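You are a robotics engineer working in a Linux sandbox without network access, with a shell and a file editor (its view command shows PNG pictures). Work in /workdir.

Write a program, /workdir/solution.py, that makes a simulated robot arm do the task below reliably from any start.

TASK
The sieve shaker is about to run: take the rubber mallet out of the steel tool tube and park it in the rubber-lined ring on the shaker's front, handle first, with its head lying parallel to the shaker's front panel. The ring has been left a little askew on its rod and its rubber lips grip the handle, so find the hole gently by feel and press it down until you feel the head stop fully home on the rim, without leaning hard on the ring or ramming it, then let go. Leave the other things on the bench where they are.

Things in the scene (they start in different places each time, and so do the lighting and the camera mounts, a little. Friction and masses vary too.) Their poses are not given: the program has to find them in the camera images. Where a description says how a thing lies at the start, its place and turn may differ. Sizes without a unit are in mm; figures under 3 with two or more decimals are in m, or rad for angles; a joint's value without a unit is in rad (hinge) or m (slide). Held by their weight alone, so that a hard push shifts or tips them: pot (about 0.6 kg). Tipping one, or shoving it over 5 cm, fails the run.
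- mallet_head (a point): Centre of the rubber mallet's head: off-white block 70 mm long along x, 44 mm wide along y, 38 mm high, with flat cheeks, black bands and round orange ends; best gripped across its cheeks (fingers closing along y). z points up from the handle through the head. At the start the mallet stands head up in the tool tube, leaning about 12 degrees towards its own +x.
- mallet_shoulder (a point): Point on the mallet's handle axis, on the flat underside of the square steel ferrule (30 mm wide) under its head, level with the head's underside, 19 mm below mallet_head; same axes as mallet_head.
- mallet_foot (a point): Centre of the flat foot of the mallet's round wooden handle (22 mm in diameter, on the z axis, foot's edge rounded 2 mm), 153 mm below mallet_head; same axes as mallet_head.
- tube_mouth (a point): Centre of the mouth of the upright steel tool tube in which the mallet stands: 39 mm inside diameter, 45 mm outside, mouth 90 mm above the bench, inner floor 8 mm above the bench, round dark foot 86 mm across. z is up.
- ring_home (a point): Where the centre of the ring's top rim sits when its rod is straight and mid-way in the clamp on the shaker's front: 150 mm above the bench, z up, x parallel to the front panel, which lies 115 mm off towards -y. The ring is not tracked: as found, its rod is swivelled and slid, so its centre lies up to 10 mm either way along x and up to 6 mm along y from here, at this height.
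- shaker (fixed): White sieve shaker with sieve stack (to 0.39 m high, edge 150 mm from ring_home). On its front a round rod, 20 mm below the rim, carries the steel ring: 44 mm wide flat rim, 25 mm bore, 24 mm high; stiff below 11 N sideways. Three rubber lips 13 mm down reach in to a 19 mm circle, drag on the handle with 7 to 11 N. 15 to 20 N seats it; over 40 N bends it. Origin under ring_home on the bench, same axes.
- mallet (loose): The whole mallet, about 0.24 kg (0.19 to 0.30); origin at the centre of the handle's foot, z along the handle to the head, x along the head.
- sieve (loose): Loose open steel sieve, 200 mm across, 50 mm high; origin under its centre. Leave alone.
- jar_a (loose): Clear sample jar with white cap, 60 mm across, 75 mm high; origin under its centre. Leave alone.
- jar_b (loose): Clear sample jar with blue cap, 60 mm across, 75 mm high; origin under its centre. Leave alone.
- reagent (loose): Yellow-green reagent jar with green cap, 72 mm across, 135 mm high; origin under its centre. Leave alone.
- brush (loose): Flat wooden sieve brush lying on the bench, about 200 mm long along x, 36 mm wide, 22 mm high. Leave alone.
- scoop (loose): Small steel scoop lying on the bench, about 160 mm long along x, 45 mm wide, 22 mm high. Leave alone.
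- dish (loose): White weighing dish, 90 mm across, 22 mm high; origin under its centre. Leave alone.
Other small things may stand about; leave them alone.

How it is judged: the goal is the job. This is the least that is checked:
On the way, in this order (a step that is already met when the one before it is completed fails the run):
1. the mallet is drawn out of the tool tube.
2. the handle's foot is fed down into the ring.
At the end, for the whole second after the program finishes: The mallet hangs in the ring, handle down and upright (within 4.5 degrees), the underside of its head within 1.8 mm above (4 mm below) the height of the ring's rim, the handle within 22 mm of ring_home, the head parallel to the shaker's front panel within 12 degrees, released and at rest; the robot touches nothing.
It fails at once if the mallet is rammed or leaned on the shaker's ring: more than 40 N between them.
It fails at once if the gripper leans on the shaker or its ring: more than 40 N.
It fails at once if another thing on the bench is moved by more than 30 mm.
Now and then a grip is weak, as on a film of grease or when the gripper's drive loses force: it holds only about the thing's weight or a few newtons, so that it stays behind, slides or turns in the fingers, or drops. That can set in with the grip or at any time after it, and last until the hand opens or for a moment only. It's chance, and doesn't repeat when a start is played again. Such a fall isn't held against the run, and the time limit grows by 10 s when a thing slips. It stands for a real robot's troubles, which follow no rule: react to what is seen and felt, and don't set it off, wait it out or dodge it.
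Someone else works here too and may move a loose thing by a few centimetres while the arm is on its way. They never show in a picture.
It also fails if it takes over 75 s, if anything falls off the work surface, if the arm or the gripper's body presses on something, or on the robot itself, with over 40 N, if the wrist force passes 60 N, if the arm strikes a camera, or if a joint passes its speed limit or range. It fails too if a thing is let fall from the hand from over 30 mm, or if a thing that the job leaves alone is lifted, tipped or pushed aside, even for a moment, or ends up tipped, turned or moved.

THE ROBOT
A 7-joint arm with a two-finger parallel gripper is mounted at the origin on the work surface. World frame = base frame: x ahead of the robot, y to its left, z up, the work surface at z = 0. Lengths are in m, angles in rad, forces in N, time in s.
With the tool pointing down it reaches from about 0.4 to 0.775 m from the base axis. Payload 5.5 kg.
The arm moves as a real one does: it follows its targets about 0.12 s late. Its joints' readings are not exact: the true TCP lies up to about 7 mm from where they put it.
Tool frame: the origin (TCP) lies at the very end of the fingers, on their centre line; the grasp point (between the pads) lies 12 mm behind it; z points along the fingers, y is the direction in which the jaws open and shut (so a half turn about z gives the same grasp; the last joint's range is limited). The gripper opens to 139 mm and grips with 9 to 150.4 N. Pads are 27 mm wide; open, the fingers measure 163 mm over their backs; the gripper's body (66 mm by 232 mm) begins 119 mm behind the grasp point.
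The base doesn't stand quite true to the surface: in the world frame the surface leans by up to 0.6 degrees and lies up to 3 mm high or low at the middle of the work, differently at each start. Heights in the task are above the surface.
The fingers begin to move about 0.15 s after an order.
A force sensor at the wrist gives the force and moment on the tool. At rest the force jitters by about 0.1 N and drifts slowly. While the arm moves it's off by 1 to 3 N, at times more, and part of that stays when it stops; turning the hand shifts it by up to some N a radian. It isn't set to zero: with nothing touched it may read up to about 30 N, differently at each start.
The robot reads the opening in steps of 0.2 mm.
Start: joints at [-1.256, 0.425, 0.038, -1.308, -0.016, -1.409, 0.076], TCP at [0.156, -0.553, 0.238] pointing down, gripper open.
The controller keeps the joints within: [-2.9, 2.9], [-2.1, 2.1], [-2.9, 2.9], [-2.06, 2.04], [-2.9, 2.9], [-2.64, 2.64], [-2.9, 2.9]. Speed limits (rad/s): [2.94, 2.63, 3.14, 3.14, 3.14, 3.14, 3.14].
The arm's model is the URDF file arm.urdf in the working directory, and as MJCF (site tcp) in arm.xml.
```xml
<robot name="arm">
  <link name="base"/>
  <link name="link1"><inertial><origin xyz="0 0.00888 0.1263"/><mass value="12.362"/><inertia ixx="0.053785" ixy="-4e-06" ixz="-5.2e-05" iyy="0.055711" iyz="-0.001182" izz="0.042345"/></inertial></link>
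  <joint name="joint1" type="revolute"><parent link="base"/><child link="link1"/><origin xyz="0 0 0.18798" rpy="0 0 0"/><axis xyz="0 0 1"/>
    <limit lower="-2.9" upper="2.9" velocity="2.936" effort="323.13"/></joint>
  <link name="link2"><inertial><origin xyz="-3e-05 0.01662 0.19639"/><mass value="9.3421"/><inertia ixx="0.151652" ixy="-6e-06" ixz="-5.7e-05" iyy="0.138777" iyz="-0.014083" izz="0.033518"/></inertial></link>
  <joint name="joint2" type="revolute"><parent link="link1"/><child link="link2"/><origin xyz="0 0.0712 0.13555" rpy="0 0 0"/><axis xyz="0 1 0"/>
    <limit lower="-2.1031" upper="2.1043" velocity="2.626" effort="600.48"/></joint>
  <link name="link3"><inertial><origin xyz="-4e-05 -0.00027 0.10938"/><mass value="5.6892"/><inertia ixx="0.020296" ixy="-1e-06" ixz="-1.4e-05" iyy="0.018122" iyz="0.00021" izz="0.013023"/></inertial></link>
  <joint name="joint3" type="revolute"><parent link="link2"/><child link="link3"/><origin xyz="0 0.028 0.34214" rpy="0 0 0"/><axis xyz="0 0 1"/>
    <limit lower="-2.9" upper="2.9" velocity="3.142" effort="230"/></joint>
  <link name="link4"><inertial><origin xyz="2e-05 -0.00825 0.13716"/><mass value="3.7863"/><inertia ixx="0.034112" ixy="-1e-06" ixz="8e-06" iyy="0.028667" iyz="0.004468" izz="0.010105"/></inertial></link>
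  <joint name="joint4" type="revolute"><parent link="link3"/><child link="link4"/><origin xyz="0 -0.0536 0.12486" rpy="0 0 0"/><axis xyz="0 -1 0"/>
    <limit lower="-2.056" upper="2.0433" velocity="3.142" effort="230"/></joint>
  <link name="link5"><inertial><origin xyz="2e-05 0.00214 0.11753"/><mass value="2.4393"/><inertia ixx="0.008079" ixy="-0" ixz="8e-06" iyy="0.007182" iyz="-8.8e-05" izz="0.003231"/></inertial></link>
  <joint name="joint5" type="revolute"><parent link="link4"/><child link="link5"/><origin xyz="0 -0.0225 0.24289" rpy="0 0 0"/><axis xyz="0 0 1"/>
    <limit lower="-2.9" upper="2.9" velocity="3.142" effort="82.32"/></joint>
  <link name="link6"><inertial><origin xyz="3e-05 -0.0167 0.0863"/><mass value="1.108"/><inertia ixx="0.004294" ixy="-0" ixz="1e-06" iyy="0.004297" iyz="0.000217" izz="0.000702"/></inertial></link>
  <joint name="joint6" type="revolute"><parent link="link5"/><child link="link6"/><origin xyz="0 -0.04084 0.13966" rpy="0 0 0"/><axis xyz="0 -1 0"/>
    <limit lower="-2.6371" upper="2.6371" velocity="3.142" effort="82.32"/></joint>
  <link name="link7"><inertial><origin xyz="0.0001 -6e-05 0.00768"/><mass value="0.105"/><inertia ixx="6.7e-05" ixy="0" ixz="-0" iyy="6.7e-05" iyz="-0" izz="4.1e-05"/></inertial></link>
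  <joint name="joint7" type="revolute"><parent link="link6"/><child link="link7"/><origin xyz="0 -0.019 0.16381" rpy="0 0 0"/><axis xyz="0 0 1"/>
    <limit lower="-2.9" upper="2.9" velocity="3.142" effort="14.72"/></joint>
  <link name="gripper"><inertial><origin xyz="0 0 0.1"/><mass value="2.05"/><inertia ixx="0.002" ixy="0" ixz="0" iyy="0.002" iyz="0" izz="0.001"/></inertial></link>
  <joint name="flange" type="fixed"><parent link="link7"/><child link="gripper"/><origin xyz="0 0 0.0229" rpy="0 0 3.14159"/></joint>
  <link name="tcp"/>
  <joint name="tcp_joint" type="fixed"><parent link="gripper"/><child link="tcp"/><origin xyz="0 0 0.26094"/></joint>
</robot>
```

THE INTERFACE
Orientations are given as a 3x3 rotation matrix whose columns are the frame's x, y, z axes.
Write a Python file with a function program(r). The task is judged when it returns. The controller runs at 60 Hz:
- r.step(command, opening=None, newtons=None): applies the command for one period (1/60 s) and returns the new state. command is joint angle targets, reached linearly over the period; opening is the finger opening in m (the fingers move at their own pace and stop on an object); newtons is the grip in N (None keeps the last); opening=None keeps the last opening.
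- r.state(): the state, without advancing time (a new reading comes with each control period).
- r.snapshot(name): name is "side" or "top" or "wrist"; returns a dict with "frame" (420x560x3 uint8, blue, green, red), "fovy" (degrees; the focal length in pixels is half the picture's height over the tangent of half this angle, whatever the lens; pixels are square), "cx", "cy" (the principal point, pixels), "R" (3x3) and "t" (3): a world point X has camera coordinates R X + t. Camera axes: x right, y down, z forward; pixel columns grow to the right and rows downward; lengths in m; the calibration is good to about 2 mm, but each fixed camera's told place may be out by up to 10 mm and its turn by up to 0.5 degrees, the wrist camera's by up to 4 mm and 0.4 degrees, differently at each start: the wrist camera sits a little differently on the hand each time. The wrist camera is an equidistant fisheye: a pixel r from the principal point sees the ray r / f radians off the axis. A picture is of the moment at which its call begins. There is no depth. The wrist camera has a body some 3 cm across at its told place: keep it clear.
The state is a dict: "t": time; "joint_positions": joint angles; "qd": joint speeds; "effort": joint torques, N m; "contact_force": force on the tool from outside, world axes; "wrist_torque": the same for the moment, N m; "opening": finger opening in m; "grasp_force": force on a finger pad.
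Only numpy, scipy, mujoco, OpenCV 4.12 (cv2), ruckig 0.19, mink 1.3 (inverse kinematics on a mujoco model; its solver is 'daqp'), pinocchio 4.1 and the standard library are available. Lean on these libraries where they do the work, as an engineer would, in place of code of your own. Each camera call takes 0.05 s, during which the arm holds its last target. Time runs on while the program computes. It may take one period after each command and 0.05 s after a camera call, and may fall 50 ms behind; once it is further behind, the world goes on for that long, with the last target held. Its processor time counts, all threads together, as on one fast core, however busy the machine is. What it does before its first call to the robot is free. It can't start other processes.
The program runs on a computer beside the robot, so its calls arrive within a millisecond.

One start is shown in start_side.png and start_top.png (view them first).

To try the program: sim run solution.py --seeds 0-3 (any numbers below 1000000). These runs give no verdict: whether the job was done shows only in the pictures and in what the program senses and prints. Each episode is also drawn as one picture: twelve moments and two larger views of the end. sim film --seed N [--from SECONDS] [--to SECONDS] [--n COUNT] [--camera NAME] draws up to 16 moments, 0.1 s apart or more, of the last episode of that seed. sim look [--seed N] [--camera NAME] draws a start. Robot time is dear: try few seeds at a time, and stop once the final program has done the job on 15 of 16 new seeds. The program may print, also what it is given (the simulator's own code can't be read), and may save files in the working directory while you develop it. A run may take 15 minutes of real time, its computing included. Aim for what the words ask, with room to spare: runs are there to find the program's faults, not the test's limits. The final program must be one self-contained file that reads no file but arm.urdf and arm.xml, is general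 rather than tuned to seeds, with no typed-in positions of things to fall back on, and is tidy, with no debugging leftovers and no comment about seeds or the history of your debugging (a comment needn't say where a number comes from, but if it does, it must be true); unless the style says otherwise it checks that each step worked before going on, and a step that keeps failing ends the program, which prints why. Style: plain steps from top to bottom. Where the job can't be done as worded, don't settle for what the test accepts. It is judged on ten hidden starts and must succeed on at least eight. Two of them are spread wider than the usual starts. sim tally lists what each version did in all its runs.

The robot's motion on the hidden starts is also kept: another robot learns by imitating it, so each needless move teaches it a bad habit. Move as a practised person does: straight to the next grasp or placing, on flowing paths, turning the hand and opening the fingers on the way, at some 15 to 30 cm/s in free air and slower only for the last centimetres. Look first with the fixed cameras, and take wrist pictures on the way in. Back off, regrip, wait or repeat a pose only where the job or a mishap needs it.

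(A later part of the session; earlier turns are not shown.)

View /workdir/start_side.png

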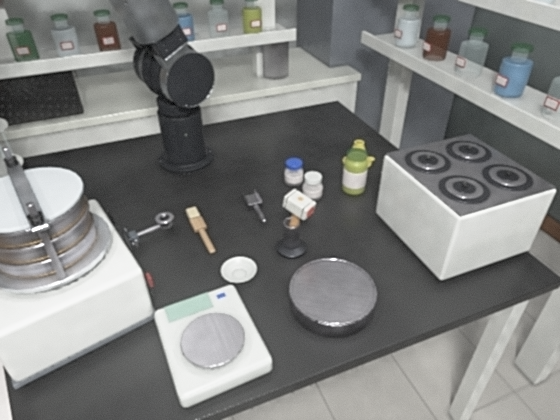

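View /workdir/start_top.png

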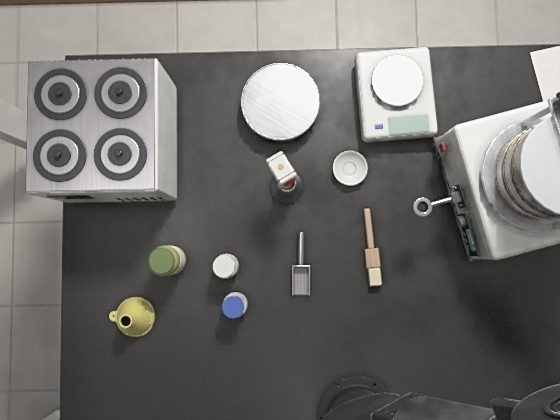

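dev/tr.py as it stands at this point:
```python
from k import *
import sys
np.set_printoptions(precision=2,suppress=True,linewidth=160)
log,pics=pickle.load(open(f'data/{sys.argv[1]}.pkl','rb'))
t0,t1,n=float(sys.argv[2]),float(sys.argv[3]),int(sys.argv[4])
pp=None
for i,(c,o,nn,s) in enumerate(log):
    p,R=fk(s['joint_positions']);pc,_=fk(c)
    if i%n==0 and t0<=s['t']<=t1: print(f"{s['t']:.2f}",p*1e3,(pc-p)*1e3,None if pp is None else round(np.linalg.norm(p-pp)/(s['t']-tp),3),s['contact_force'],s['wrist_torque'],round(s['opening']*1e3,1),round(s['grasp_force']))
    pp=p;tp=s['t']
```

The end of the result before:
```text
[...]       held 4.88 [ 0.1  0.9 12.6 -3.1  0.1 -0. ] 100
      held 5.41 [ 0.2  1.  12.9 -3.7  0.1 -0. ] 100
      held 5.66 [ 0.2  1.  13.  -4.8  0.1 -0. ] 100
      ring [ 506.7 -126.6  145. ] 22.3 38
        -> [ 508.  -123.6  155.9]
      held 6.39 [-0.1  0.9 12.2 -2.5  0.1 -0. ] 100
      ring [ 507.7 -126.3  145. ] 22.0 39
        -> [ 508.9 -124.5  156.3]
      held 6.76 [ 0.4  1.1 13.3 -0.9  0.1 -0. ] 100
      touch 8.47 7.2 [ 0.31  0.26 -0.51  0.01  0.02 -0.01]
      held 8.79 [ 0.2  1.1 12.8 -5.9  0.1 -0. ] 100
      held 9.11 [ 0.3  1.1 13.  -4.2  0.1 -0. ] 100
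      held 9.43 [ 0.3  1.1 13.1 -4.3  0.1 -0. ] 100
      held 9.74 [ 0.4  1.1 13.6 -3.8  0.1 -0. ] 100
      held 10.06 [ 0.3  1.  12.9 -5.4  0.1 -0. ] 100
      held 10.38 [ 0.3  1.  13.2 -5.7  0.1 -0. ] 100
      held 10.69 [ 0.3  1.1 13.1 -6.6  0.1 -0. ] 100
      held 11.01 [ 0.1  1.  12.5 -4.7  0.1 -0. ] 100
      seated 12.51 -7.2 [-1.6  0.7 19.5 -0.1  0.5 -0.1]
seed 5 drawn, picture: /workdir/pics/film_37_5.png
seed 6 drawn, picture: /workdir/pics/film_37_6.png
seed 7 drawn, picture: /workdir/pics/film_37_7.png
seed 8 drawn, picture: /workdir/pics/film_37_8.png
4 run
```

```bash
cd /workdir/dev; python3 tr.py c6 5.6 10.2 8; echo; python3 tr.py c7 6.0 8.0 3 | cut -c1-140; echo; python3 tr.py c5 8.3 9.6 4; python3 tr.py c8 0 15 10 | cut -c1-80
```

View /workdir/pics/film_37_7.png

```text
5.76 [584.73 131.28 246.57] [-4.08  0.09 19.26] 0.21 [-9.76  5.57  0.35] [ 0.07  0.08 -0.32] 43.2 100
5.89 [581.34 132.13 272.26] [-4.21 -1.43 19.35] 0.196 [-6.45  4.86 -2.65] [ 0.13  0.03 -0.31] 43.2 100
6.03 [577.56 130.73 297.31] [-4.42 -9.8  13.2 ] 0.178 [-7.62  5.38 -1.36] [ 0.33  0.15 -0.31] 43.2 100
6.16 [572.88 119.99 314.29] [ -4.1  -21.49   3.56] 0.157 [-7.12  7.81 -0.6 ] [ 0.46  0.16 -0.32] 43.2 100
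6.29 [567.04  94.8  319.1 ] [ -3.34 -29.15  -0.33] 0.229 [-7.07  6.63 -0.78] [ 0.33  0.23 -0.31] 43.2 100
6.42 [562.    60.61 319.34] [ -3.7  -30.53  -0.15] 0.273 [-6.9   7.26 -1.88] [ 0.18  0.21 -0.31] 43.2 100
6.56 [556.66  24.43 319.89] [ -3.78 -29.95  -0.27] 0.274 [-7.95  4.38 -2.16] [ 0.15  0.21 -0.32] 43.2 100
6.69 [551.27 -11.29 320.45] [ -3.8  -29.81  -0.41] 0.27 [-7.01  5.21 -2.19] [ 0.06  0.22 -0.31] 43.5 75
6.88 [543.72 -60.31 321.11] [ -3.7  -29.73  -0.49] 0.264 [-6.87  4.76 -2.04] [ 0.21  0.21 -0.31] 43.7 34
7.01 [538.26 -96.12 321.35] [ -3.64 -29.48  -0.31] 0.274 [-8.39  5.4  -2.29] [ 0.14  0.28 -0.32] 43.7 34
7.19 [ 531.04 -144.63  322.81] [ -2.82 -23.41  -1.31] 0.232 [-7.07  4.59 -2.76] [ 0.11  0.25 -0.32] 43.7 34
7.33 [ 527.01 -172.47  322.76] [  0.45 -15.99  -2.84] 0.184 [-8.1   3.99 -1.37] [-0.02  0.3  -0.32] 43.7 34
7.46 [ 527.03 -192.05  320.86] [ 3.92 -8.77 -4.99] 0.122 [-8.18  3.3  -1.56] [-0.01  0.31 -0.32] 43.7 34
7.59 [ 529.96 -202.31  315.68] [ 3.58 -2.71 -2.27] 0.07 [-8.46  3.27 -1.95] [-0.01  0.23 -0.32] 43.7 34
7.72 [ 532.54 -205.02  312.13] [ 1.16 -0.23  0.13] 0.014 [-7.29  4.42 -2.4 ] [ 0.08  0.19 -0.32] 43.7 34
7.86 [ 534.02 -205.31  311.52] [-0.32  0.05 -1.93] 0.014 [-7.12  4.9  -1.84] [ 0.12  0.17 -0.32] 43.7 34
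7.99 [ 533.93 -205.03  309.09] [-0.23 -0.23 -2.17] 0.019 [-7.75  5.   -2.19] [ 0.14  0.23 -0.31] 43.7 34
8.12 [ 533.89 -204.87  306.52] [-0.19 -0.38 -2.26] 0.02 [-7.71  4.66 -1.82] [ 0.14  0.23 -0.32] 43.7 34
8.26 [ 533.85 -204.91  303.82] [-0.15 -0.35 -2.23] 0.021 [-7.22  4.78 -2.42] [ 0.14  0.23 -0.33] 43.7 34
8.39 [ 533.76 -205.11  301.13] [-0.06 -0.14 -2.2 ] 0.02 [-7.69  4.74 -2.14] [ 0.13  0.22 -0.33] 43.7 34
8.53 [ 533.72 -205.22  298.48] [-0.01 -0.03 -2.22] 0.02 [-7.77  5.01 -1.94] [ 0.14  0.23 -0.32] 43.7 34
8.66 [ 533.7  -205.27  295.87] [-0.    0.01 -2.27] 0.019 [-7.65  4.7  -1.76] [ 0.14  0.23 -0.32] 43.7 34
8.79 [ 533.71 -205.27  293.28] [-0.01  0.02 -2.35] 0.019 [-7.36  5.   -1.88] [ 0.14  0.23 -0.32] 43.7 34
8.93 [ 533.75 -205.28  290.61] [-0.05  0.03 -2.93] 0.022 [-7.85  4.86 -1.76] [ 0.13  0.23 -0.31] 43.7 34
9.06 [ 533.78 -205.29  287.57] [-0.09  0.04 -3.86] 0.023 [-7.6   4.74  1.45] [ 0.23  0.26 -0.31] 43.7 34
9.24 [ 533.98 -205.36  283.46] [-0.28  0.11 -3.7 ] 0.024 [-7.42  4.49  3.38] [ 0.2   0.2  -0.31] 43.7 34
9.38 [ 534.05 -205.4   280.29] [-0.35  0.15 -4.99] 0.024 [-6.77  4.71  9.15] [ 0.24  0.25 -0.31] 43.2 100
9.56 [ 534.11 -205.41  274.36] [-0.41  0.16 -6.94] 0.044 [-7.37  4.48  6.05] [ 0.11  0.16 -0.32] 43.2 100
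9.69 [ 534.32 -205.49  266.42] [ -0.63   0.24 -12.75] 0.075 [-7.69  4.62  9.9 ] [ 0.18  0.28 -0.32] 43.2 100
9.88 [ 534.26 -205.48  250.65] [ -0.56   0.23 -11.22] 0.09 [-7.44  5.68  9.6 ] [ 0.16  0.25 -0.32] 43.2 100
10.01 [ 534.22 -205.46  238.47] [ -0.53   0.21 -13.29] 0.091 [-7.7   4.82  9.58] [ 0.16  0.21 -0.31] 43.2 100
10.19 [ 534.27 -205.48  222.09] [ -0.57   0.22 -11.16] 0.089 [-7.73  4.79  9.81] [ 0.17  0.25 -0.31] 43.2 100

6.00 [522.03 294.93 206.38] [-3.06 -1.46 20.89] 0.206 [-2.03 -3.28 -2.32] [ 0.18 -0.44  0.01] 43.2 100
6.05 [520.9  294.44 216.65] [-3.13 -1.51 20.53] 0.206 [-2.44 -2.6  -3.26] [ 0.13 -0.33  0.02] 43.2 100
6.10 [519.84 294.02 226.88] [-3.86 -1.92 25.16] 0.205 [-3.19 -3.85 -1.75] [ 0.1  -0.27  0.02] 43.2 100
6.20 [518.03 293.38 247.49] [-3.84 -2.09 19.43] 0.199 [-2.13 -2.37 -1.17] [ 0.1  -0.24  0.02] 43.2 100
6.25 [516.95 292.93 257.06] [-3.94 -2.38 19.76] 0.191 [-2.79 -1.8  -1.7 ] [ 0.09 -0.22  0.02] 43.2 100
6.30 [515.62 292.26 266.64] [-3.71 -3.09 19.76] 0.195 [-3.89 -3.46 -2.04] [ 0.06 -0.14  0.01] 43.2 100
6.35 [514.3  291.47 276.36] [-3.32 -4.8  18.83] 0.197 [-2.65 -3.05 -1.69] [ 0.08 -0.09  0.02] 43.2 100
6.40 [513.11 290.23 285.94] [-2.8  -7.62 16.74] 0.193 [-2.18 -2.54 -2.13] [ 0.12 -0.03  0.01] 43.2 100
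6.45 [511.98 288.27 294.94] [ -2.03 -11.36  13.57] 0.181 [-2.71 -1.33 -1.05] [0.16 0.01 0.01] 43.2 100
6.50 [510.95 285.21 302.85] [ -1.03 -15.66   9.77] 0.166 [-3.69 -1.34 -0.39] [0.21 0.08 0.02] 43.2 100
6.55 [510.16 280.36 309.3 ] [  0.03 -19.81   5.78] 0.163 [-3.5  -0.98 -0.82] [0.25 0.08 0.02] 43.2 100
6.60 [509.4  273.22 313.96] [  1.34 -23.33   2.3 ] 0.178 [-3.23 -2.06  0.04] [0.23 0.13 0.02] 43.2 100
6.65 [509.2  264.08 316.63] [  2.26 -26.25   0.04] 0.197 [-2.97 -1.61  0.35] [0.17 0.17 0.01] 43.2 100
6.70 [509.8  253.39 317.62] [  2.48 -28.53  -0.84] 0.225 [-3.6  -2.4  -1.52] [0.14 0.08 0.01] 43.2 100
6.75 [510.6  241.35 317.69] [  2.54 -29.91  -0.82] 0.248 [-3.79 -3.34 -2.03] [0.1  0.06 0.  ] 43.2 100
6.80 [511.46 228.37 317.46] [  2.53 -30.4   -0.49] 0.264 [-3.23 -3.44 -1.77] [0.06 0.04 0.01] 43.2 100
6.85 [512.39 214.8  317.34] [  2.45 -30.3   -0.26] 0.274 [-1.96 -4.15 -2.41] [0.   0.03 0.01] 43.2 100
6.90 [513.36 201.03 317.41] [  2.34 -30.    -0.23] 0.275 [-2.54 -3.11 -2.58] [-0.02  0.03  0.  ] 43.2 100
6.95 [514.29 187.3  317.6 ] [  2.27 -29.75  -0.32] 0.274 [-3.26 -2.66 -2.21] [-0.04  0.03  0.01] 43.2 100
7.00 [515.2  173.69 317.81] [  2.22 -29.62  -0.43] 0.272 [-2.47 -3.36 -2.24] [-0.03  0.03  0.  ] 43.2 100
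7.05 [516.08 160.15 318.01] [  2.19 -29.55  -0.53] 0.27 [-4.03 -2.08 -1.29] [-0.03  0.03  0.  ] 43.2 100
7.10 [516.93 146.66 318.16] [  2.2  -29.53  -0.57] 0.27 [-2.9  -2.23 -1.77] [-0.03  0.03 -0.  ] 43.2 100
7.15 [517.78 133.18 318.28] [  2.2  -29.52  -0.59] 0.269 [-3.06 -3.59 -1.63] [-0.02  0.04  0.  ] 43.2 100
7.20 [518.62 119.71 318.38] [  2.22 -29.52  -0.59] 0.269 [-2.47 -3.5  -2.01] [-0.01  0.04 -0.  ] 43.2 100
7.25 [519.47 106.25 318.47] [  2.23 -29.53  -0.58] 0.269 [-2.45 -3.38 -1.97] [-0.02  0.03 -0.  ] 43.2 100
7.30 [520.31  92.78 318.57] [  2.25 -29.54  -0.58] 0.27 [-1.61 -3.03 -1.25] [-0.02  0.03 -0.  ] 43.2 100
7.35 [521.16  79.32 318.67] [  2.25 -29.55  -0.58] 0.27 [-0.91 -1.82 -2.82] [-0.09  0.04  0.  ] 43.5 56
7.40 [522.    65.87 318.78] [  2.27 -29.57  -0.59] 0.269 [-1.87 -2.99 -3.06] [-0.01  0.04  0.  ] 43.9 20
7.45 [522.85  52.4  318.88] [  2.67 -36.32  -0.54] 0.27 [-1.83 -3.34 -2.87] [-0.04 -0.04 -0.01] 43.5 100
7.55 [524.56  24.51 319.06] [  2.27 -28.64  -0.58] 0.261 [-2.44 -4.89 -2.44] [-0.25  0.04 -0.01] 43.2 100
7.60 [525.14  11.79 319.16] [  2.55 -29.39  -0.57] 0.259 [-1.48 -0.59 -2.17] [ 0.08  0.04 -0.  ] 43.2 100
7.65 [526.14  -1.53 319.58] [  2.41 -29.54  -0.89] 0.27 [-1.49 -1.51 -3.45] [ 0.02  0.07 -0.01] 43.2 100
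7.70 [527.3  -15.12 320.04] [  2.1  -29.42  -1.25] 0.272 [-0.8  -2.12 -2.28] [-0.02 -0.01 -0.01] 43.2 100
7.75 [528.17 -28.73 320.35] [  2.09 -29.24  -1.45] 0.272 [-0.87 -2.58 -3.07] [-0.03  0.03 -0.01] 43.2 100
7.80 [528.98 -42.28 320.48] [  2.11 -28.71  -1.49] 0.27 [-1.39 -2.44 -1.78] [-0.03  0.03 -0.02] 43.2 100
7.90 [530.64 -69.66 320.61] [  1.9  -24.16  -1.45] 0.264 [-0.81 -5.39 -1.95] [-0.47 -0.06 -0.01] 43.2 100
7.95 [531.17 -81.29 320.36] [  2.01 -21.68  -1.21] 0.226 [-1.7  -2.94 -2.37] [-0.06  0.03 -0.01] 43.2 100
8.00 [531.75 -92.16 320.32] [  2.23 -18.78  -1.4 ] 0.212 [-1.98 -4.   -1.09] [-0.15  0.02 -0.02] 43.2 100

8.36 [ 530.69 -184.84  290.58] [-0.06 -0.03 -2.33] 0.019 [-0.72 -7.42 -3.25] [-0.48  0.02  0.15] 43.5 100
8.43 [ 530.67 -184.87  289.32] [-0.05  0.   -2.4 ] 0.019 [-0.58 -7.71 -4.09] [-0.49  0.02  0.15] 43.5 100
8.49 [ 530.66 -184.89  288.06] [-0.03  0.02 -2.48] 0.019 [-0.79 -7.5  -3.04] [-0.45  0.    0.15] 43.5 100
8.56 [ 530.7  -184.88  286.87] [-0.08  0.01 -2.62] 0.018 [-0.74 -6.59 -0.55] [-0.23  0.04  0.16] 43.5 100
8.62 [ 530.71 -184.89  285.77] [0.04 0.22 0.05] 0.014 [-0.99 -7.93 -0.08] [-0.66  0.15  0.16] 43.5 100
8.69 [ 530.5  -185.16  285.65] [ 0.36  0.68 -0.4 ] 0.004 [ -2.74 -11.89  -5.34] [-2.2   0.83  0.19] 43.5 99
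8.76 [ 530.49 -185.2   285.66] [ 0.3   0.59 -1.21] 0.0 [ -2.75 -12.11  -5.31] [-2.32  0.86  0.18] 43.5 99
8.82 [ 530.38 -185.16  285.42] [ 0.36  0.42 -1.76] 0.006 [ -2.79 -11.68  -4.37] [-2.24  0.76  0.18] 43.5 99
8.89 [ 530.47 -185.17  284.81] [ 0.22  0.31 -1.95] 0.01 [ -2.61 -11.15  -2.94] [-1.94  0.78  0.18] 43.5 100
8.96 [ 530.51 -185.17  284.06] [ 0.15  0.27 -2.01] 0.011 [ -2.87 -10.36  -1.34] [-1.73  0.77  0.18] 43.5 100
9.03 [ 530.58 -185.21  283.19] [ 0.13  0.41 -1.81] 0.013 [ -2.81 -10.94  -1.28] [-1.9   0.77  0.18] 43.5 100
9.09 [ 530.6  -185.22  282.29] [ 0.17  0.52 -1.55] 0.013 [ -3.05 -11.19  -1.23] [-1.99  0.78  0.17] 43.5 100
9.16 [ 530.6  -185.23  281.46] [ 0.2   0.67 -1.33] 0.012 [ -2.93 -11.11  -0.94] [-2.03  0.78  0.17] 43.5 100
9.22 [ 530.62 -185.23  280.68] [ 0.06  0.47 -2.21] 0.013 [ -2.76 -11.15  -1.15] [-2.06  0.82  0.18] 43.5 100
9.29 [ 530.65 -185.25  279.53] [-0.1   0.26 -2.73] 0.02 [ -2.85 -11.8   -0.81] [-2.1   0.84  0.18] 43.5 100
9.36 [ 530.6  -185.24  277.98] [-0.16  0.01 -2.85] 0.024 [ -2.55 -11.44  -0.59] [-2.18  0.83  0.18] 43.5 100
9.47 [ 530.55 -185.3   275.03] [-0.28 -0.31 -2.82] 0.025 [ -2.82 -11.18   1.97] [-1.8   0.72  0.18] 43.5 100
9.54 [ 530.5  -185.38  273.56] [-0.35 -0.43 -3.02] 0.022 [ -2.59 -10.52   3.97] [-1.51  0.7   0.16] 43.5 100
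0.19 [ 156.02 -553.07  238.23] [ 0.  0. -0.] None [0.12 0.42 3.7 ] [ 0.06 -0.02 
0.36 [ 155.89 -552.81  238.32] [2.14 3.24 0.66] 0.007 [-0.28 -0.19  3.79] [-0.02
0.53 [ 159.62 -544.58  238.63] [ 8.59 12.86  4.15] 0.101 [-0.56 -0.72  2.97] [-0
0.69 [ 173.53 -520.97  244.11] [13.62 22.42  5.74] 0.218 [-0.18 -0.83  4.41] [-0
0.86 [ 194.73 -485.22  253.34] [14.33 25.05  4.68] 0.273 [ 2.01 -0.31  2.4 ] [ 0
1.02 [ 217.38 -447.27  262.3 ] [13.62 25.52  3.92] 0.266 [ 2.85 -1.11  3.12] [ 0
1.19 [ 239.58 -409.15  270.42] [13.36 25.83  4.  ] 0.27 [3.4  0.08 3.67] [ 0.08 
1.36 [ 261.47 -370.64  278.57] [13.4  25.75  4.04] 0.272 [ 4.52 -0.73  3.95] [ 0
1.52 [ 283.39 -332.13  286.77] [13.43 25.67  4.04] 0.27 [ 3.37 -0.24  4.24] [ 0.
1.69 [ 305.27 -293.61  294.97] [13.42 25.47  4.01] 0.269 [ 2.33 -0.37  4.  ] [ 0
1.86 [ 326.54 -255.66  302.67] [11.97 22.47  2.62] 0.255 [3.97 0.31 3.73] [ 0.12
2.02 [ 345.09 -221.31  306.81] [11.5  21.26 -1.43] 0.225 [ 4.22 -0.3   3.74] [ 0
2.24 [ 368.2  -177.86  304.05] [13.05 24.92 -7.3 ] 0.239 [ 5.97 -0.4   4.03] [-0
2.41 [ 387.99 -139.26  296.09] [13.69 25.57 -7.53] 0.273 [6.22 0.56 3.48] [ 0.04
2.62 [414.56 -88.07 285.17] [13.68 25.41 -7.27] 0.249 [ 5.5  -1.55  1.99] [-0.01
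2.79 [435.11 -48.82 277.37] [13.56 25.41 -7.66] 0.272 [ 6.1  -1.33  3.32] [ 0.02
2.96 [455.45  -9.41 269.16] [13.64 25.25 -7.64] 0.27 [ 6.5  -0.48  2.38] [ 0.02 
3.12 [475.83  29.87 261.12] [13.69 25.22 -7.8 ] 0.27 [ 5.35 -1.63  3.26] [ 0.01 
3.34 [501.31  79.49 250.55] [11.83 21.1  -6.39] 0.25 [ 8.21 -0.1   3.08] [ 0.05 
3.51 [517.6  111.43 242.98] [ 8.74 12.67 -8.89] 0.192 [6.7  1.1  3.22] [ 0.14 -0
3.67 [527.71 129.03 229.23] [  4.93   0.72 -13.91] 0.124 [7.42 1.91 4.27] [ 0.19
3.89 [535.13 130.73 203.71] [  2.97   0.35 -13.8 ] 0.112 [ 7.55 -0.54  2.86] [-0
4.06 [539.67 131.22 183.83] [  1.16   0.8  -15.04] 0.135 [6.89 0.69 3.05] [-0.  
4.22 [541.96 132.15 162.61] [ 2.09  0.68 -9.59] 0.115 [6.72 0.3  3.18] [ 0.01 -0
4.39 [543.05 132.47 149.66] [1.63 0.52 0.45] 0.034 [6.86 0.44 1.77] [-0.02 -0.5 
4.56 [544.27 132.71 149.44] [0.41 0.27 0.67] 0.008 [6.95 0.41 3.  ] [-0.02 -0.46
4.72 [544.66 132.78 150.16] [ 0.02  0.2  -0.05] 0.003 [6.51 0.15 2.85] [-0.01 -0
4.94 [544.73 132.82 150.25] [-0.08  0.17  0.06] 0.0 [6.78 0.02 3.18] [-0.02 -0.4
5.11 [544.85 132.94 151.32] [-1.23  0.16  7.06] 0.022 [ 6.67  0.04 -0.29] [-0.05
5.28 [543.25 133.   163.89] [-2.89  0.45 20.02] 0.134 [ 7.15  1.29 -1.84] [-0.04
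5.49 [539.1  134.2  206.06] [-4.22 -0.16 20.68] 0.205 [ 6.76 -0.09  1.04] [ 0.01
5.71 [533.44 135.04 250.15] [-4.06 -0.42 19.57] 0.193 [6.74 0.03 0.46] [ 0.07 -0
5.88 [528.29 134.58 281.91] [-3.32 -4.81 17.9 ] 0.19 [5.81 1.34 1.57] [ 0.14 -0.
6.04 [524.11 125.95 308.66] [ -3.46 -18.68   5.86] 0.154 [5.38 1.93 3.31] [ 0.34
6.21 [518.92  97.14 317.43] [ -2.81 -29.75  -0.89] 0.232 [5.72 2.46 3.59] [ 0.24
6.42 [512.33  39.18 318.35] [ -2.54 -29.93  -0.87] 0.267 [ 6.73 -1.03  1.86] [-0
6.59 [507.71  -5.21 319.21] [ -2.78 -30.28  -1.01] 0.273 [8.4  0.88 1.66] [ 0.05
6.81 [501.57 -62.96 320.04] [ -2.16 -23.88  -1.04] 0.233 [6.8  0.43 1.62] [ 0.03
6.97 [498.71 -96.36 320.78] [  1.95 -14.63  -4.16] 0.164 [ 7.24 -0.26  2.54] [-0
7.14 [ 501.3  -116.62  317.21] [ 5.71 -6.38 -5.88] 0.104 [7.36 0.53 2.75] [-0.08
7.31 [ 507.2  -124.72  310.19] [ 1.76 -0.71 -0.4 ] 0.043 [8.79 0.95 0.85] [-0.03
7.47 [ 509.17 -125.52  308.72] [-0.21  0.09 -1.93] 0.015 [7.83 1.31 3.1 ] [ 0.05
7.64 [ 509.25 -125.18  305.59] [-0.3  -0.25 -2.14] 0.021 [7.62 1.44 1.75] [ 0.07
7.81 [ 509.11 -125.14  302.38] [-0.15 -0.28 -2.26] 0.02 [7.96 1.45 2.08] [ 0.05 
7.97 [ 509.01 -125.36  299.18] [-0.05 -0.07 -2.4 ] 0.019 [7.74 1.22 2.11] [ 0.06
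8.14 [ 508.99 -125.43  296.06] [-0.03  0.01 -2.61] 0.019 [7.37 1.36 1.77] [ 0.06
8.31 [ 509.01 -125.44  292.99] [-0.05  0.01 -2.87] 0.018 [7.89 1.25 1.88] [ 0.06
8.47 [ 509.   -125.45  289.54] [-0.05  0.02 -2.76] 0.023 [8.14 1.47 1.51] [ 0.06
8.64 [ 508.99 -125.44  285.46] [-0.04  0.02 -2.85] 0.026 [7.58 1.23 2.13] [ 0.05
8.86 [ 509.03 -125.39  280.18] [-0.07 -0.03 -2.98] 0.021 [7.52 2.6  7.86] [ 0.49
9.03 [ 509.19 -125.21  276.24] [-0.24 -0.06 -3.7 ] 0.025 [7.6  2.79 8.71] [ 0.68
9.24 [ 509.23 -125.23  267.62] [-0.3   0.08 -7.83] 0.051 [ 6.84  3.23 11.55] [ 0
9.46 [ 509.04 -125.2   250.58] [ -0.19   0.4  -10.29] 0.083 [ 6.64  3.11 10.99] 
9.62 [ 509.03 -125.18  235.71] [ -0.28   0.68 -10.43] 0.091 [ 7.61  3.04 11.63] 
9.84 [ 508.99 -125.1   216.34] [ -0.25   0.79 -10.55] 0.088 [ 8.27  3.08 11.95] 
10.06 [ 509.13 -125.    196.44] [ -0.39   0.79 -10.15] 0.095 [ 8.3   2.64 10.48]
10.22 [ 509.01 -124.93  182.64] [-0.26  0.78 -7.01] 0.075 [ 8.17  1.86 11.39] [ 
10.44 [ 508.85 -124.86  172.22] [-0.05  0.79 -2.32] 0.027 [ 7.95  1.98 10.8 ] [ 
10.61 [ 508.94 -124.83  169.55] [-0.13  0.76 -1.03] 0.009 [ 7.87  2.13 10.77] [ 
10.82 [ 509.02 -124.84  167.92] [-0.22  0.77 -1.14] 0.007 [ 7.63  2.35 11.07] [ 
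11.04 [ 509.04 -124.85  166.16] [-0.24  0.77 -1.11] 0.008 [ 7.8   2.12 10.46] [ 
11.21 [ 509.06 -124.84  164.85] [-0.26  0.77 -1.13] 0.008 [ 7.75  2.04 10.7 ] [ 
11.38 [ 509.06 -124.85  163.51] [-0.26  0.78 -1.13] 0.008 [ 8.08  1.67 10.9 ] [ 
11.54 [ 509.07 -124.85  162.18] [-0.27  0.79 -1.13] 0.008 [ 8.21  1.97 10.86] [ 
11.71 [ 509.08 -124.85  160.85] [-0.28  0.78 -1.14] 0.008 [ 7.89  1.86 10.57] [ 
11.88 [ 509.08 -124.85  159.51] [-0.28  0.79 -1.13] 0.008 [ 8.06  1.93 10.84] [ 
12.04 [ 509.09 -124.85  158.19] [-0.28  0.79 -1.14] 0.008 [ 8.12  1.97 10.48] [ 
12.21 [ 509.07 -124.79  156.96] [-0.29  0.82 -1.25] 0.006 [ 7.24  4.59 15.35] [ 
12.38 [ 509.17 -124.54  155.97] [-0.49  1.01 -1.27] 0.005 [ 6.5   3.19 20.36] [ 
12.54 [ 509.22 -124.41  155.56] [-0.54  0.88 -0.86] 0.001 [ 5.79  1.98 21.85] [-
12.71 [ 509.05 -124.35  155.19] [-0.36  0.82 -0.49] 0.01 [7.59 0.78 4.71] [-0.  
12.88 [ 508.41 -124.02  154.33] [0.27 0.48 1.04] 0.003 [7.89 1.22 3.67] [ 0.06  
13.04 [ 507.59 -123.46  155.86] [ 1.06 -0.21 10.89] 0.038 [7.71 0.97 1.63] [ 0.0
13.21 [ 507.91 -123.47  173.01] [ 0.66 -0.48 17.78] 0.15 [6.93 0.85 1.94] [ 0.06
13.38 [ 509.18 -123.7   198.65] [-0.66 -0.49 11.69] 0.14 [6.88 1.66 4.68] [ 0.06
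13.54 [ 509.43 -123.74  213.14] [-0.91 -0.5   1.47] 0.038 [8.25 0.68 4.97] [ 0.0
```

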